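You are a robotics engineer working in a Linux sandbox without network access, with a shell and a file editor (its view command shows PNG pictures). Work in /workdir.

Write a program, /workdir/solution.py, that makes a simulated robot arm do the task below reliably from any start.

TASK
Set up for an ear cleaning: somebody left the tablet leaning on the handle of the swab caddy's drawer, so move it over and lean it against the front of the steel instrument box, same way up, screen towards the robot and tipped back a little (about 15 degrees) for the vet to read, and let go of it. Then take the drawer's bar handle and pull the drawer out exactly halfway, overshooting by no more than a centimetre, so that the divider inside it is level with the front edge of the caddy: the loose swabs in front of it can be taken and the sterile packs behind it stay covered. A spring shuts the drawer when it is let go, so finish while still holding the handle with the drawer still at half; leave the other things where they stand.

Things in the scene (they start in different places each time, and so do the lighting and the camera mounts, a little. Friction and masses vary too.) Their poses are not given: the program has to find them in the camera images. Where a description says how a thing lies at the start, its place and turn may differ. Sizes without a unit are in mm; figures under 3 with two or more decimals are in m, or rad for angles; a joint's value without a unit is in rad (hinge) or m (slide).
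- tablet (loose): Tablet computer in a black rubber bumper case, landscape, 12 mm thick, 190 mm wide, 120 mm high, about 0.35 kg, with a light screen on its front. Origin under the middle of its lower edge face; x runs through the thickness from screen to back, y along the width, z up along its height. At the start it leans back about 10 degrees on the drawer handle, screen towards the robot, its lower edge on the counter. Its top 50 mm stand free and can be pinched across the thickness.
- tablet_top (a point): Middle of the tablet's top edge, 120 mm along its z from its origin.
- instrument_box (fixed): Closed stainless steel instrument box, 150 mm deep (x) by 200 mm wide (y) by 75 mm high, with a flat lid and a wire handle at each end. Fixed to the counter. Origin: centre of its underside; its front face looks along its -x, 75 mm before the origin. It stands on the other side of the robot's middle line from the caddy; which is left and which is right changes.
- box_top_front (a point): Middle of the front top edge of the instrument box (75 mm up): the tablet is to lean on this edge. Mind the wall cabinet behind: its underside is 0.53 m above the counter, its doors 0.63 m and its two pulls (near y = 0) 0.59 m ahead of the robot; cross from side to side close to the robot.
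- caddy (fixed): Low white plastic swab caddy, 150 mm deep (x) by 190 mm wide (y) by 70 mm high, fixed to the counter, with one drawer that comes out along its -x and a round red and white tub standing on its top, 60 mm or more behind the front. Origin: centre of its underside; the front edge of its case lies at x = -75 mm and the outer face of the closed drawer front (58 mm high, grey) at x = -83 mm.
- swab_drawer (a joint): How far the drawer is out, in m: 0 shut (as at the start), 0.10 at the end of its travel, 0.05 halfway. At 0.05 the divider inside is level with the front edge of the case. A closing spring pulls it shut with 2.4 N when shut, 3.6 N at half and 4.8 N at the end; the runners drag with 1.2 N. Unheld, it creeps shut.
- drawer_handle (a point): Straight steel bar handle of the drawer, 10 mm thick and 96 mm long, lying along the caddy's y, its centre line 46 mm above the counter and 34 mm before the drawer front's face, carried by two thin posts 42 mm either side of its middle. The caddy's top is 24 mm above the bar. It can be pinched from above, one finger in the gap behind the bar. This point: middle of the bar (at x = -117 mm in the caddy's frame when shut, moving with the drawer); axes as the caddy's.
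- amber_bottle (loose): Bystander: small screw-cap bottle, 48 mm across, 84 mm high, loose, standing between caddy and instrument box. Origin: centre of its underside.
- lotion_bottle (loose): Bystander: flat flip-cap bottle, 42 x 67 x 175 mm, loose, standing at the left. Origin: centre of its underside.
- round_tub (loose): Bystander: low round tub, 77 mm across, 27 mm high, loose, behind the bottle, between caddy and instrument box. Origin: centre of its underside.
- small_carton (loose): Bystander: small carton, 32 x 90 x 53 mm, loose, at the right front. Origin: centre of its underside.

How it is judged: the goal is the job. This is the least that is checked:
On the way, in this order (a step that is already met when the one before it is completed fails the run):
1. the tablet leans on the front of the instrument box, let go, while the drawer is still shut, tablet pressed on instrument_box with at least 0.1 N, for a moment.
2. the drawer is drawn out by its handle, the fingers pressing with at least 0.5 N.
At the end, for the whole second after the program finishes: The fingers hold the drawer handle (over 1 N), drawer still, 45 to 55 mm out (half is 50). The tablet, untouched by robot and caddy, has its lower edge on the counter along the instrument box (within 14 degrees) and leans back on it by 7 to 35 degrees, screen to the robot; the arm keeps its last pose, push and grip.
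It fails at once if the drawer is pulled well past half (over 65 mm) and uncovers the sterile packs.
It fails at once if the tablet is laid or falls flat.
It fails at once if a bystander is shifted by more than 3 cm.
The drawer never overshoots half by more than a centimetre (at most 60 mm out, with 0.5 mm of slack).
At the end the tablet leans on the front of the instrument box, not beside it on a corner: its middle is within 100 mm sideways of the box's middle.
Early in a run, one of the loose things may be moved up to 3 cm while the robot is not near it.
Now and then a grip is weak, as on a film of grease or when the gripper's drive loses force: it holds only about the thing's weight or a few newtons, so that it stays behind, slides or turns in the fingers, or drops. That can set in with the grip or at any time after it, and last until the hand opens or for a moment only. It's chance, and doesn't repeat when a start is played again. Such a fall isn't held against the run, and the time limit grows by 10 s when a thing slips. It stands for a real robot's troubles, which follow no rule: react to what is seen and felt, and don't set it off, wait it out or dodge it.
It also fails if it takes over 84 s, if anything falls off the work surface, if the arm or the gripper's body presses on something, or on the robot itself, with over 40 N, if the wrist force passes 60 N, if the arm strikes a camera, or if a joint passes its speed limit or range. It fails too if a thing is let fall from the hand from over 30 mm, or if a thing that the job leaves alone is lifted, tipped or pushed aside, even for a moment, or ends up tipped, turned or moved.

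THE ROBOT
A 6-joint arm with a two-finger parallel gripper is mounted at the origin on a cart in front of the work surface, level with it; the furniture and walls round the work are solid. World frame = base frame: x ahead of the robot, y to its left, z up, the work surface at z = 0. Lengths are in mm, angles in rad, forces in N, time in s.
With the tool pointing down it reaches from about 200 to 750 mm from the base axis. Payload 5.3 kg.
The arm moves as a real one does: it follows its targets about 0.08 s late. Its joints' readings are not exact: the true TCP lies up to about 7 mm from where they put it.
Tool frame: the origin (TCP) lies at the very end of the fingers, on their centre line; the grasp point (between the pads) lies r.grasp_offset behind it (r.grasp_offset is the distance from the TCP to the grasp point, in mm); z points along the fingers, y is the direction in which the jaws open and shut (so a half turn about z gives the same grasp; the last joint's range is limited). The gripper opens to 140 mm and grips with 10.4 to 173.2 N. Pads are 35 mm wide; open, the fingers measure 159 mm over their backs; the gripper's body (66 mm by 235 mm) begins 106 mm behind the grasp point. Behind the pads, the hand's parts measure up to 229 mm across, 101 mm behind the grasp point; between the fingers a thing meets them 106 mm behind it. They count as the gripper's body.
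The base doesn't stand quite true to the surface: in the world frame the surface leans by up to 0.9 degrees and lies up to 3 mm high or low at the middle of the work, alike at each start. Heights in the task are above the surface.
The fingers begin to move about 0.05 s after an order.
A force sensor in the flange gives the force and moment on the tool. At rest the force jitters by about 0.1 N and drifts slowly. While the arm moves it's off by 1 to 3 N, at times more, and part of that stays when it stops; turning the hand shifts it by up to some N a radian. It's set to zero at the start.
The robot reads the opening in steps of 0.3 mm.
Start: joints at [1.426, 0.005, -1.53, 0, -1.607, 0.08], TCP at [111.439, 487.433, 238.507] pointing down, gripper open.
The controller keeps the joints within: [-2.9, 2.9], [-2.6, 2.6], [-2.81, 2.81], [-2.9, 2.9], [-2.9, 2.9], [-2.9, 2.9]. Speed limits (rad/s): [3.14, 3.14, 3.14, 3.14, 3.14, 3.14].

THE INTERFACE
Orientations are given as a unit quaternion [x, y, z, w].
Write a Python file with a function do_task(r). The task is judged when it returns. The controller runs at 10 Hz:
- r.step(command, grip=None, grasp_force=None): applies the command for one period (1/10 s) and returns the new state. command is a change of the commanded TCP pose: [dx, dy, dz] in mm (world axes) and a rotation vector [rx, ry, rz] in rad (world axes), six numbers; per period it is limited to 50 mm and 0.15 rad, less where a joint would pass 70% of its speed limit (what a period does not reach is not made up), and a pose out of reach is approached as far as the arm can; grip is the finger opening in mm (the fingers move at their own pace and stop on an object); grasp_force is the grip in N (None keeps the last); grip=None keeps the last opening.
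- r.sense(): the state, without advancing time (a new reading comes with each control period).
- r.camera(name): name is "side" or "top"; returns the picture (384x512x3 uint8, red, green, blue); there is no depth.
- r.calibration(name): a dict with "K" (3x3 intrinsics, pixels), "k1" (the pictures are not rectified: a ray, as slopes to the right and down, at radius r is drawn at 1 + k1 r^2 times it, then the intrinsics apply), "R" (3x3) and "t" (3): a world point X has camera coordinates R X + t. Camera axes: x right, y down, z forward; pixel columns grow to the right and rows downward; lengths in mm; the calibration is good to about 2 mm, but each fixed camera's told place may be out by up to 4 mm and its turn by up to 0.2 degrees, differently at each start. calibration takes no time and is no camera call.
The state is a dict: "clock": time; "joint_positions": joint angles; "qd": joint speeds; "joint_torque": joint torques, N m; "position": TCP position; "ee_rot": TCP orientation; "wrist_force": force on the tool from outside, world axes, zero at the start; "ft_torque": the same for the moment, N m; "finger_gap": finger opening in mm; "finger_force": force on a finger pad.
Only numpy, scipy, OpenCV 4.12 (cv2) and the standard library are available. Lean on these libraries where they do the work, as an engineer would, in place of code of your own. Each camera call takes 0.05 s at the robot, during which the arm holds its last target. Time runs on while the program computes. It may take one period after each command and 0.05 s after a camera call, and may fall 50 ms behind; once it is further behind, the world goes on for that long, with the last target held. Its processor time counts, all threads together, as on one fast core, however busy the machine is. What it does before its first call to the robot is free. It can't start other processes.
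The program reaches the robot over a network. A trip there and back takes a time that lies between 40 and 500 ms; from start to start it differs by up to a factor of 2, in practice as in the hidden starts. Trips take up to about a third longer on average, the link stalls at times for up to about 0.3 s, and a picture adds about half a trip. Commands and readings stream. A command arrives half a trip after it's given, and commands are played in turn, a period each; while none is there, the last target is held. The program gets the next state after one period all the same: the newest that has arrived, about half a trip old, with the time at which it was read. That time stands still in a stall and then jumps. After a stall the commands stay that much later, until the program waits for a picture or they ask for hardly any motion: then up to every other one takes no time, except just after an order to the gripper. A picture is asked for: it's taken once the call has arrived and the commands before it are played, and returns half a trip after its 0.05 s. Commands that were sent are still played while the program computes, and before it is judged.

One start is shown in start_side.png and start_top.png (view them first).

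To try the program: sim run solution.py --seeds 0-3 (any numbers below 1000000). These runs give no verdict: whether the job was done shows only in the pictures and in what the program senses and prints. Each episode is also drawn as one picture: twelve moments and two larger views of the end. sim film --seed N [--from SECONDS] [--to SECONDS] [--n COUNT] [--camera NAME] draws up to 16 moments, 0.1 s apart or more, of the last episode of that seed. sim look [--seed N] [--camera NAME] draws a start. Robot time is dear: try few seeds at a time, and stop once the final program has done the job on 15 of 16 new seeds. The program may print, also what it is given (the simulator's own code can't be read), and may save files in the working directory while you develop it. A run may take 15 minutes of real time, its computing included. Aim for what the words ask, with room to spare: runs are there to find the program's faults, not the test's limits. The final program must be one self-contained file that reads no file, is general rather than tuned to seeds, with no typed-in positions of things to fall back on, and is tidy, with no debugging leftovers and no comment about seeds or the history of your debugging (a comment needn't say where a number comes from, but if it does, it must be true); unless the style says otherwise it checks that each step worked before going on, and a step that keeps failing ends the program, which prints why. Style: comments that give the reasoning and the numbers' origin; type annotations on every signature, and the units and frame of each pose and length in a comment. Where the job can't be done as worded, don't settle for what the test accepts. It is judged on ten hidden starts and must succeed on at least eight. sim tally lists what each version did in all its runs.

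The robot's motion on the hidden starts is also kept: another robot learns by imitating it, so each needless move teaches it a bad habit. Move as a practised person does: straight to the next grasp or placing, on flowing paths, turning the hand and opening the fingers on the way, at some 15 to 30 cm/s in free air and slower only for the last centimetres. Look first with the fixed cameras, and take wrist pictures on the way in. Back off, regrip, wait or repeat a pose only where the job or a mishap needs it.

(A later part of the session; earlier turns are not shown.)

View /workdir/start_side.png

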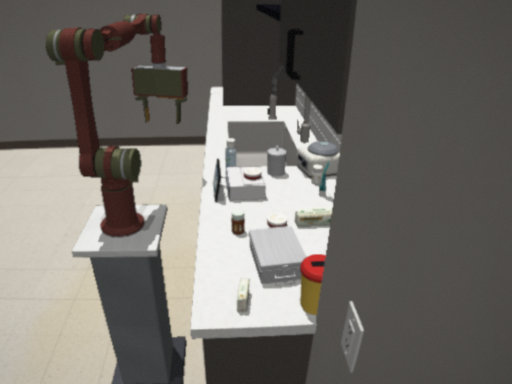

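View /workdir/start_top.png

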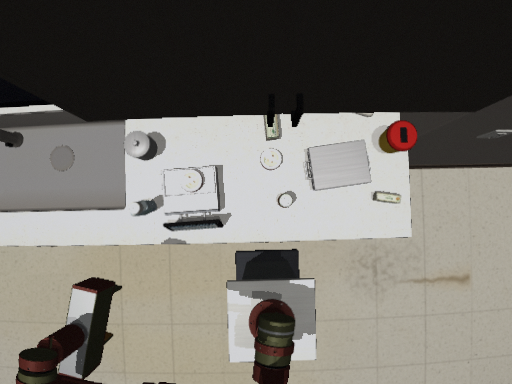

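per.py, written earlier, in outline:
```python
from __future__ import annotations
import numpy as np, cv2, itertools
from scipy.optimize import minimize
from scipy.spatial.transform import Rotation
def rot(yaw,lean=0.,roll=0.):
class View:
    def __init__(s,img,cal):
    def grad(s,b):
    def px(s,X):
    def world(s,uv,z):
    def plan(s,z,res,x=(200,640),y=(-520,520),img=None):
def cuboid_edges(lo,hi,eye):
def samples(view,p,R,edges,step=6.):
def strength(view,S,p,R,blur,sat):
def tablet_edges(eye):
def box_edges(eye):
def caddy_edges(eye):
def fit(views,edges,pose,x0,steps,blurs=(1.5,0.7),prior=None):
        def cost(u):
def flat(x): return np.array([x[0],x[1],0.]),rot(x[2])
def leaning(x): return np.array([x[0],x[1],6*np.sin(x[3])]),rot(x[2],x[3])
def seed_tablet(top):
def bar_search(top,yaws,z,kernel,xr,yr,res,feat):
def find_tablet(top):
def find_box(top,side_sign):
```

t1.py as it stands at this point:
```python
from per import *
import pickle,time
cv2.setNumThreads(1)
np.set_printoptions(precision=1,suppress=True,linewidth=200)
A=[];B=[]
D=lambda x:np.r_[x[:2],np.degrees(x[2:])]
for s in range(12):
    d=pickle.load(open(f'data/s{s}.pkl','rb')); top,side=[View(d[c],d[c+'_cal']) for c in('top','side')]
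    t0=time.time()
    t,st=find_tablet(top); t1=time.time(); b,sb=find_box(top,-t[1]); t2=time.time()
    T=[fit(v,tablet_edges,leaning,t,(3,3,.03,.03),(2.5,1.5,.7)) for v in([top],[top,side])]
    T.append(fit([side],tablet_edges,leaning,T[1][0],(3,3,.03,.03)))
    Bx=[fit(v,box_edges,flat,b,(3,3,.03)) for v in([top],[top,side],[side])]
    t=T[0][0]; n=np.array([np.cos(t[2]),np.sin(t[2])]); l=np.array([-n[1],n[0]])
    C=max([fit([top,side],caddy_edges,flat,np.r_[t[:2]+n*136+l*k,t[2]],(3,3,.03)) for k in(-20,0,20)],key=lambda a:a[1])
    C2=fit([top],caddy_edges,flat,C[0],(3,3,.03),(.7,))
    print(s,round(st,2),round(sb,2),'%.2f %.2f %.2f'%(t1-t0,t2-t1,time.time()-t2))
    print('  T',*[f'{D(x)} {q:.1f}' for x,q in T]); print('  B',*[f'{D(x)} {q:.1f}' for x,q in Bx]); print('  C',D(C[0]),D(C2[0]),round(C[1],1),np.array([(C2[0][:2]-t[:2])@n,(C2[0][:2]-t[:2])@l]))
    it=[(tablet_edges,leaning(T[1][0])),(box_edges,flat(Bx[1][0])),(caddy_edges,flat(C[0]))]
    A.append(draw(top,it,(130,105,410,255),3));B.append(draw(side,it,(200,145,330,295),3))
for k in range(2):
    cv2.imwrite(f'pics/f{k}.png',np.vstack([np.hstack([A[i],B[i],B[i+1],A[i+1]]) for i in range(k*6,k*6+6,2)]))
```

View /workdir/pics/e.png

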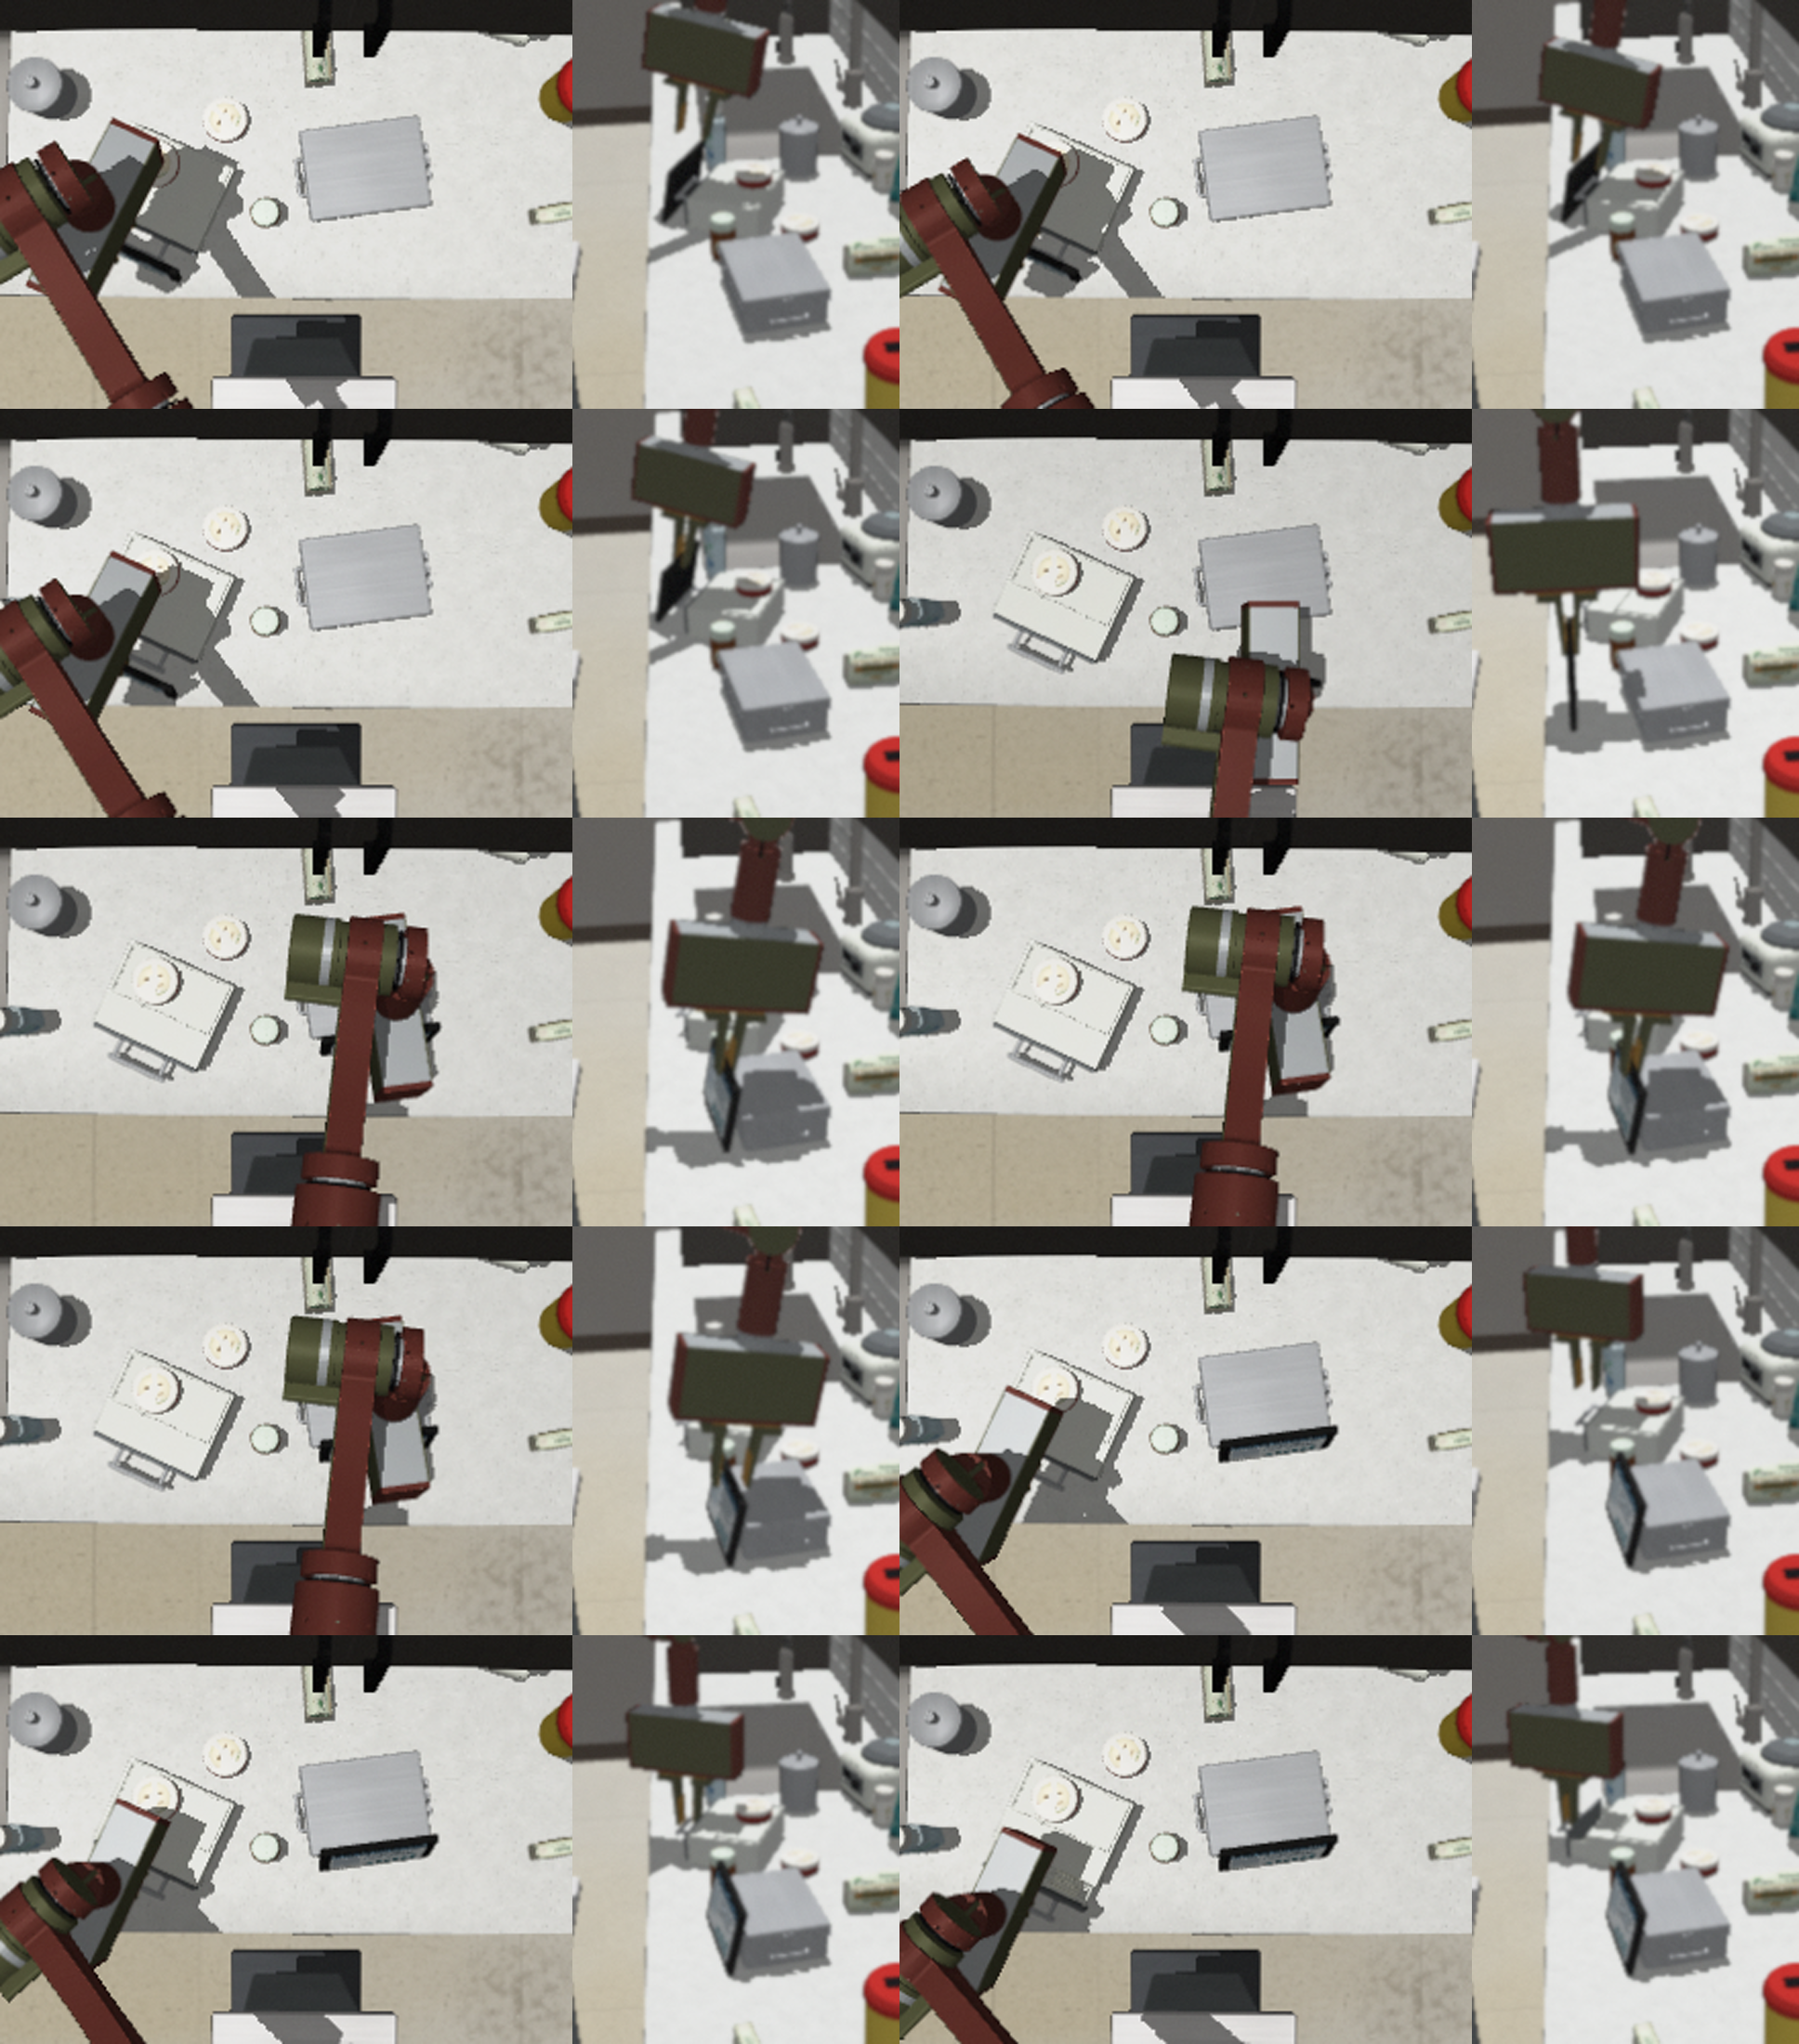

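```bash
cd /workdir; cat > k1.py <<'E'
from per import *
import pickle
from scipy.optimize import least_squares
np.set_printoptions(precision=2,suppress=True,linewidth=200)
log,pics,cal,t,b,c=pickle.load(open('data/exp362.pkl','rb'))
Q=np.array([l[3]['joint_positions'] for l in log]);P=np.array([l[3]['position'] for l in log]);RR=Rotation.from_quat([l[3]['ee_rot'] for l in log]).as_matrix()
print(Q.min(0),Q.max(0))
ax=np.eye(3)
best=[]
for s2,s3,s5,s4,s6 in itertools.product((1,-1),repeat=5):
  for a4 in (0,2):
    axes=[ax[2],s2*ax[1],s3*ax[1],s4*ax[a4],s5*ax[1],s6*ax[a4]]
    R=np.tile(np.eye(3),(len(Q),1,1));Rs=[R]
    for k in range(6): R=R@Rotation.from_rotvec(Q[:,k:k+1]*axes[k]).as_matrix();Rs.append(R)
    T=R.transpose(0,2,1)@RR
    best.append((T.std(0).max(),s2,s3,s4,s5,s6,a4,Rs,T[0]))
best.sort(key=lambda a:a[0]); print([b[:7] for b in best[:3]]); Rs=best[0][7]; print(best[0][8])
A=np.concatenate(Rs[1:],2).reshape(-1,18); x,res,rk,sv=np.linalg.lstsq(A,P.ravel(),rcond=1e-6); print(x.reshape(6,3),np.abs(A@x-P.ravel()).max(),rk)
for k in ('hhover','end'):
    vs=[View(pics[k][c],cal[c]) for c in cal]
    e=np.r_[b[:2]-101*np.array([np.cos(b[2]),np.sin(b[2])]),b[2],.25]
    for v in vs:
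        x,q=fit([v],tablet_edges,leaning,e,(3,3,.03,.03),(2.5,1.5,.7)); print(k,x[:2],np.degrees(x[2:]),q,e)
cv2.imwrite('pics/e.png',np.vstack([np.hstack([cv2.resize(pics[k][c][:,:,::-1],None,fx=2,fy=2,interpolation=2) for c in cal]) for k in('open','away')]))
E
python3 k1.py
```

View /workdir/pics/e.png

```text
[-0.12 -0.41 -2.13 -0.04 -1.61 -1.82] [ 1.43  0.09 -1.53  0.15 -1.19  0.08]
[(np.float64(2.4527833789435873e-16), 1, -1, 1, -1, 1, 2), (np.float64(0.09316406305697694), 1, -1, -1, -1, 1, 2), (np.float64(0.12133187046270212), -1, 1, -1, 1, 1, 2)]
[[-1.  0. -0.]
 [-0. -1.  0.]
 [ 0. -0.  1.]]
[[ -0.     4.93 252.09]
 [ -0.     4.93 397.51]
 [ -0.     4.93 248.31]
 [  0.   -27.41 248.31]
 [ -0.   -27.41 214.45]
 [  0.    -0.   214.45]] 9.094947017729282e-13 13
hhover [ 416.64 -116.38] [ 7.83 12.02] 6.72127238892213 [ 415.97 -112.51    0.14    0.25]
hhover [ 413.24 -120.03] [ 7.95 10.72] 5.036972651543557 [ 415.97 -112.51    0.14    0.25]
end [ 416.69 -116.4 ] [ 7.85 11.94] 6.668636756314393 [ 415.97 -112.51    0.14    0.25]
end [ 413.32 -120.32] [ 7.87 10.58] 5.045727511636787 [ 415.97 -112.51    0.14    0.25]
```

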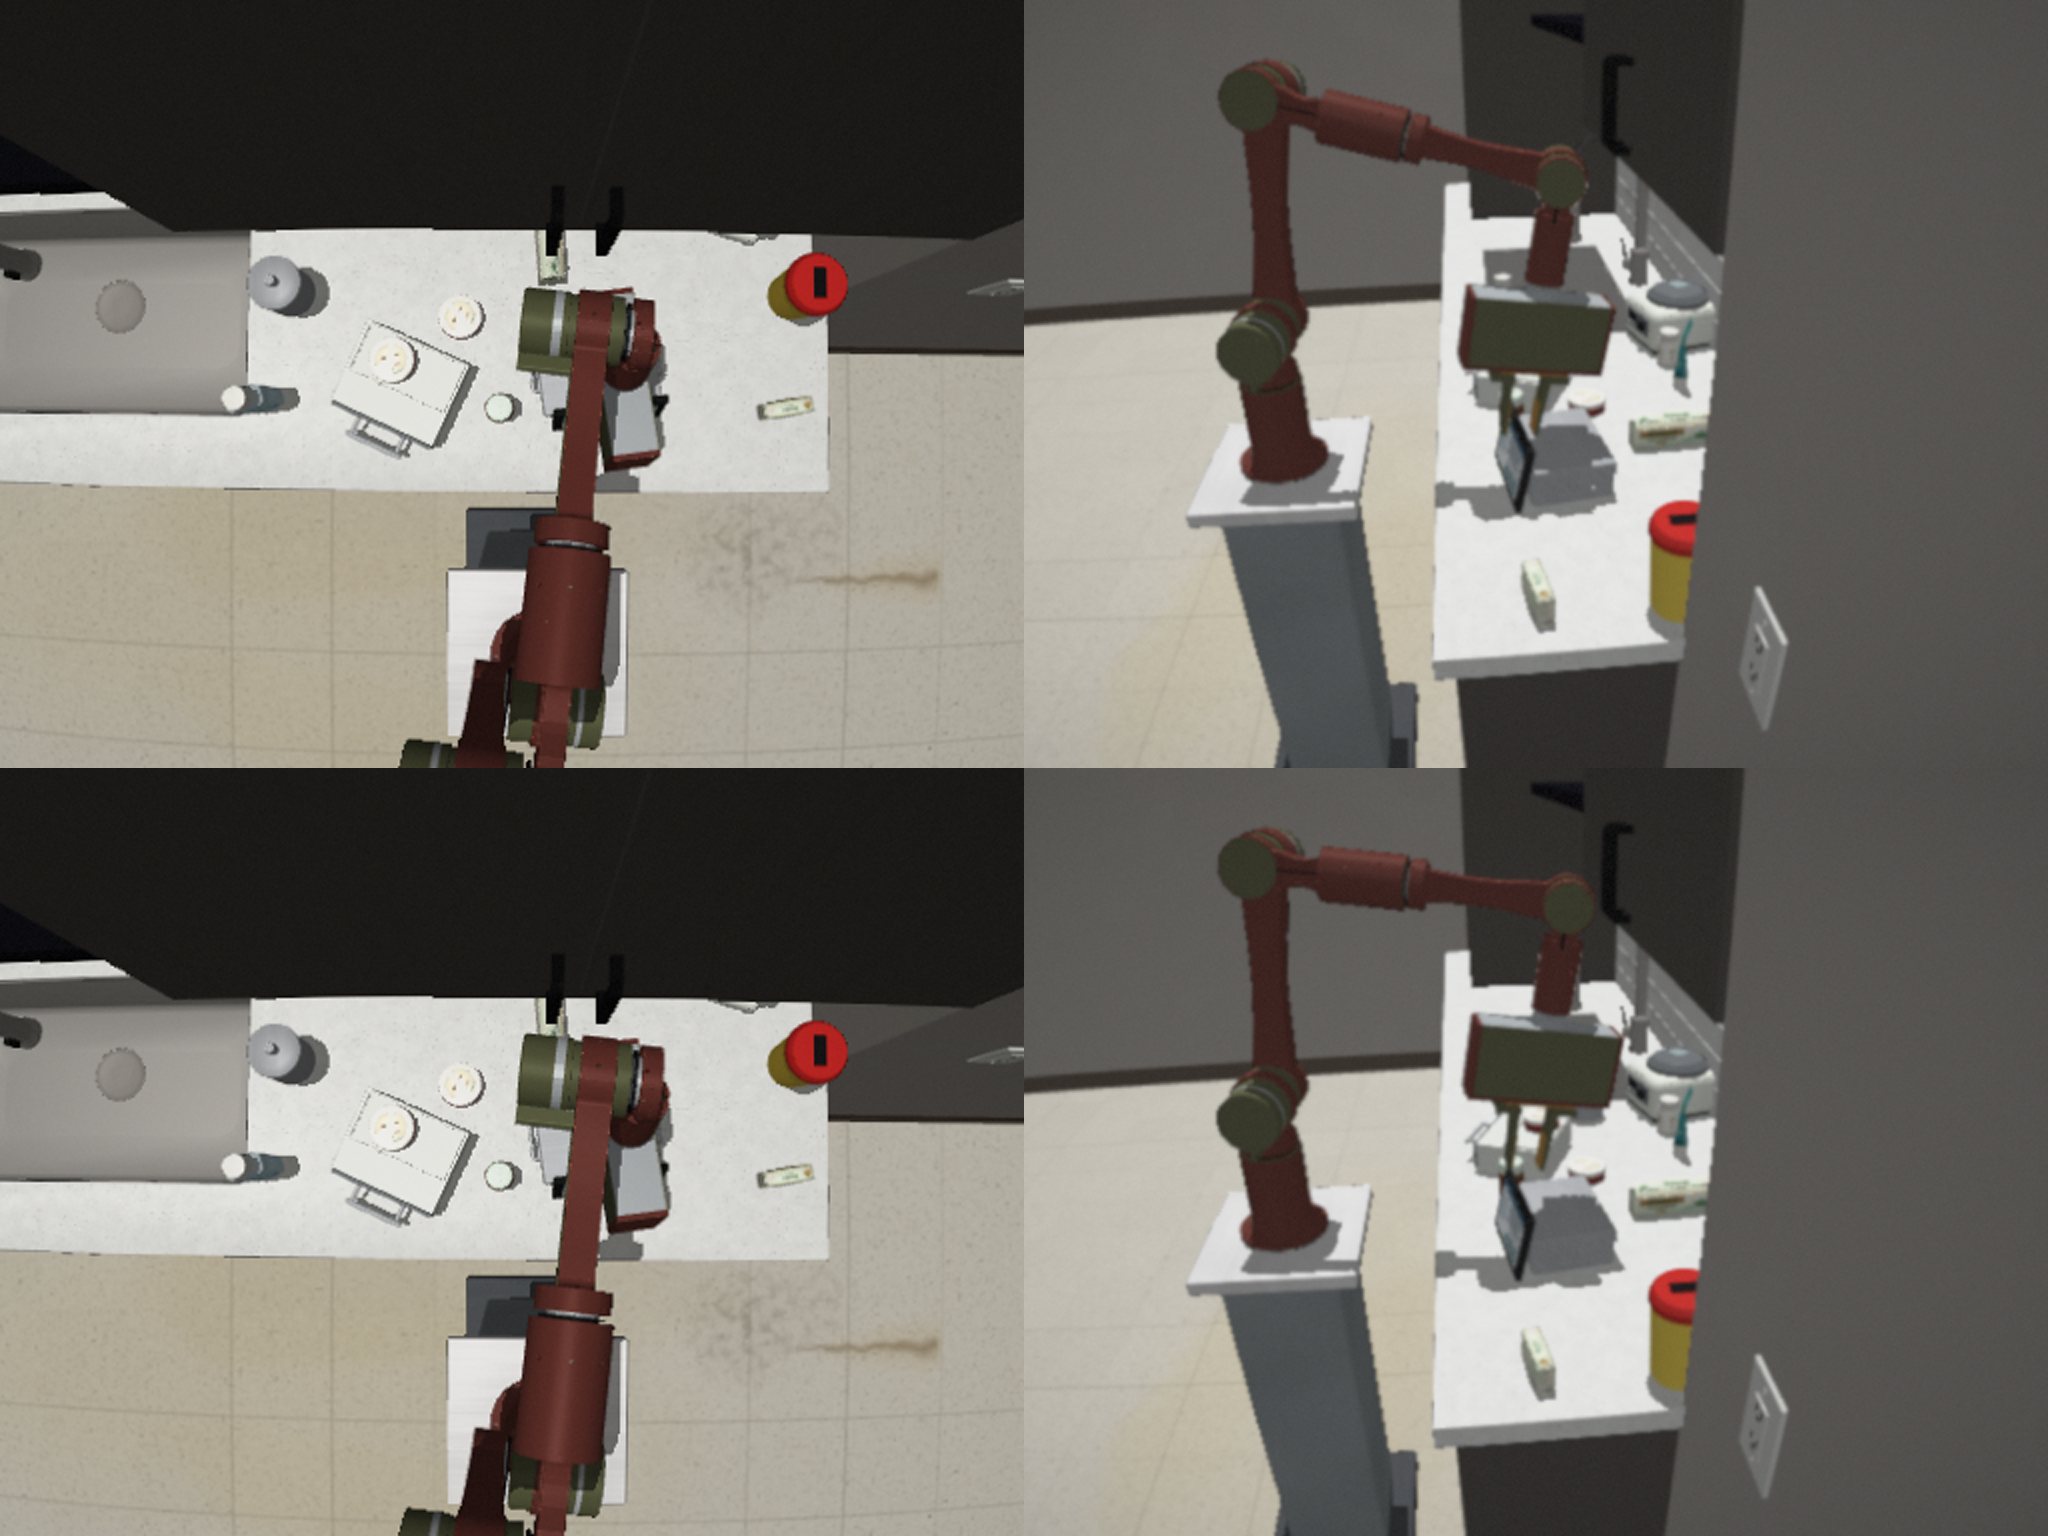

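```bash
cd /workdir; python3 t1.py | grep -A3 '^8'; cat > k2.py <<'E'
from per import *
import pickle
np.set_printoptions(precision=1,suppress=True,linewidth=200)
log,pics,cal,t,b,c=pickle.load(open('data/exp362.pkl','rb'))
out=[]
for k in('open','cross','hhover'):
  s=pics[k]['s'];R=Rotation.from_quat(s['ee_rot']).as_matrix();W=s['position']-428.9*R[:,2];q=s['joint_positions']
  Rf=Rotation.from_euler('ZYYZ'[:3].replace('YY','YZ'),[q[0],-q[1]+q[2]*1*1,q[3]]).as_matrix()
  Rf=Rotation.from_euler('ZYZ',[q[0],-q[1]+q[2]*1,q[3]]).as_matrix()
  a=Rf[:,1]; print(W,a,Rf[:,2])
  row=[]
  for cn in cal:
    v=View(pics[k][cn],cal[cn]); c0=v.px(W).astype(int)-[60,60]; c0=np.maximum(c0,0)
    im=cv2.resize(v.img[c0[1]:c0[1]+120,c0[0]:c0[0]+120,::-1],None,fx=5,fy=5,interpolation=2); im=cv2.convertScaleAbs(im,alpha=1.8)
    for d in(-25,0,60,125):
        th=np.linspace(0,6.3,40)[:,None]; P=W+a*d+45*(np.cos(th)*Rf[:,0]+np.sin(th)*Rf[:,2])
        cv2.polylines(im,[((v.px(P)-c0+.5)*5).astype(np.int32)],0,(0,255,255),1)
    for y in(-60,60):
        P=np.array([[630,y,530],[590,y,530],[590,y,600],[590,y,700]]);cv2.polylines(im,[((v.px(P)-c0+.5)*5).astype(np.int32)],0,(255,0,255),1)
    row.append(im)
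  out.append(np.vstack(row))
cv2.imwrite('pics/e.png',np.hstack(out))
top,side=[View(pics['open'][c],cal[c]) for c in cal]
def atx(v,uv,x):
    p=v.world([uv],0)[0];d=p-v.eye;return v.eye+d*(x-v.eye[0])/d[0]
for uv in((276,127),(301,127),(279,93),(308,93)):print(atx(top,uv,590))
print(atx(top,(200,115),630))
for uv in((290,75),(290,28)):print(atx(side,uv,590))
print(top.world([(250,245),(350,245)],0))
E
python3 k2.py
```

View /workdir/pics/e.png

```text
8 0.89 3.51 0.19 0.52 0.24
  T [364.6 321.5  -3.2  10. ] 6.2 [367.  321.8  -3.5   9.2] 5.2 [369.4 318.1  -2.7   9.3] 5.1
  B [ 615.4 -261.6   -4.5] 3.6 [ 616.1 -262.2   -4. ] 2.6 [ 618.2 -266.    -4. ] 1.9
  C [501.1 301.3  -3.4] [500.5 301.8  -3.5] 3.8 [136.8 -12.2]
[ 505.6 -100.3  517.6] [0.1 1.  0. ] [-1.   0.1 -0.3]
[335.1 -79.2 540.3] [ 0.1  1.  -0. ] [-1.   0.1 -0.2]
[376.1 284.5 529.3] [-0.7  0.7 -0. ] [-0.7 -0.6 -0.2]
[590.    1.7 562.5]
[590.  -51.9 564.3]
[590.    8.  805.8]
[590.  -36.7 807.3]
[630.  174.2 506.8]
[590.   -6.6 550.1]
[590.   13.1 693.6]
[[ 293.6   67.2    0. ]
 [ 293.7 -286.8    0. ]]
```

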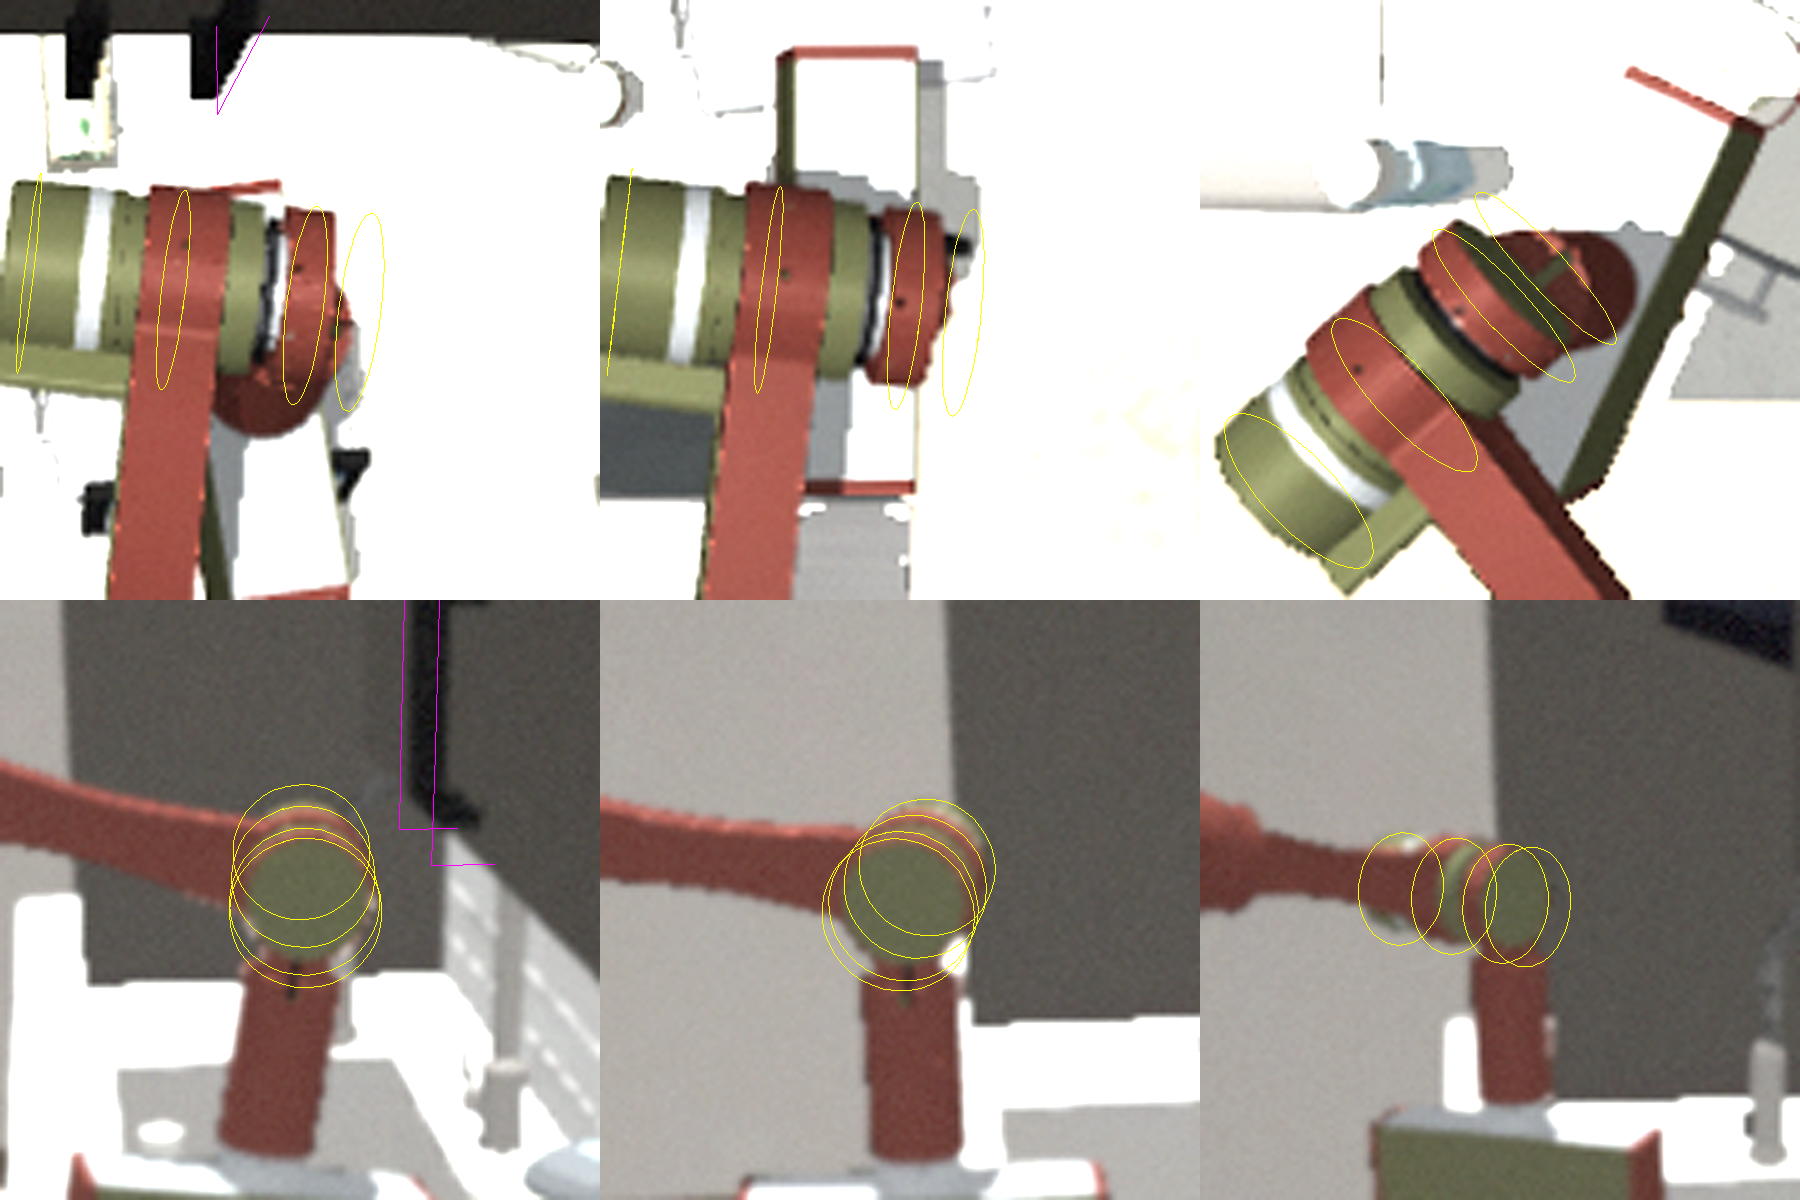

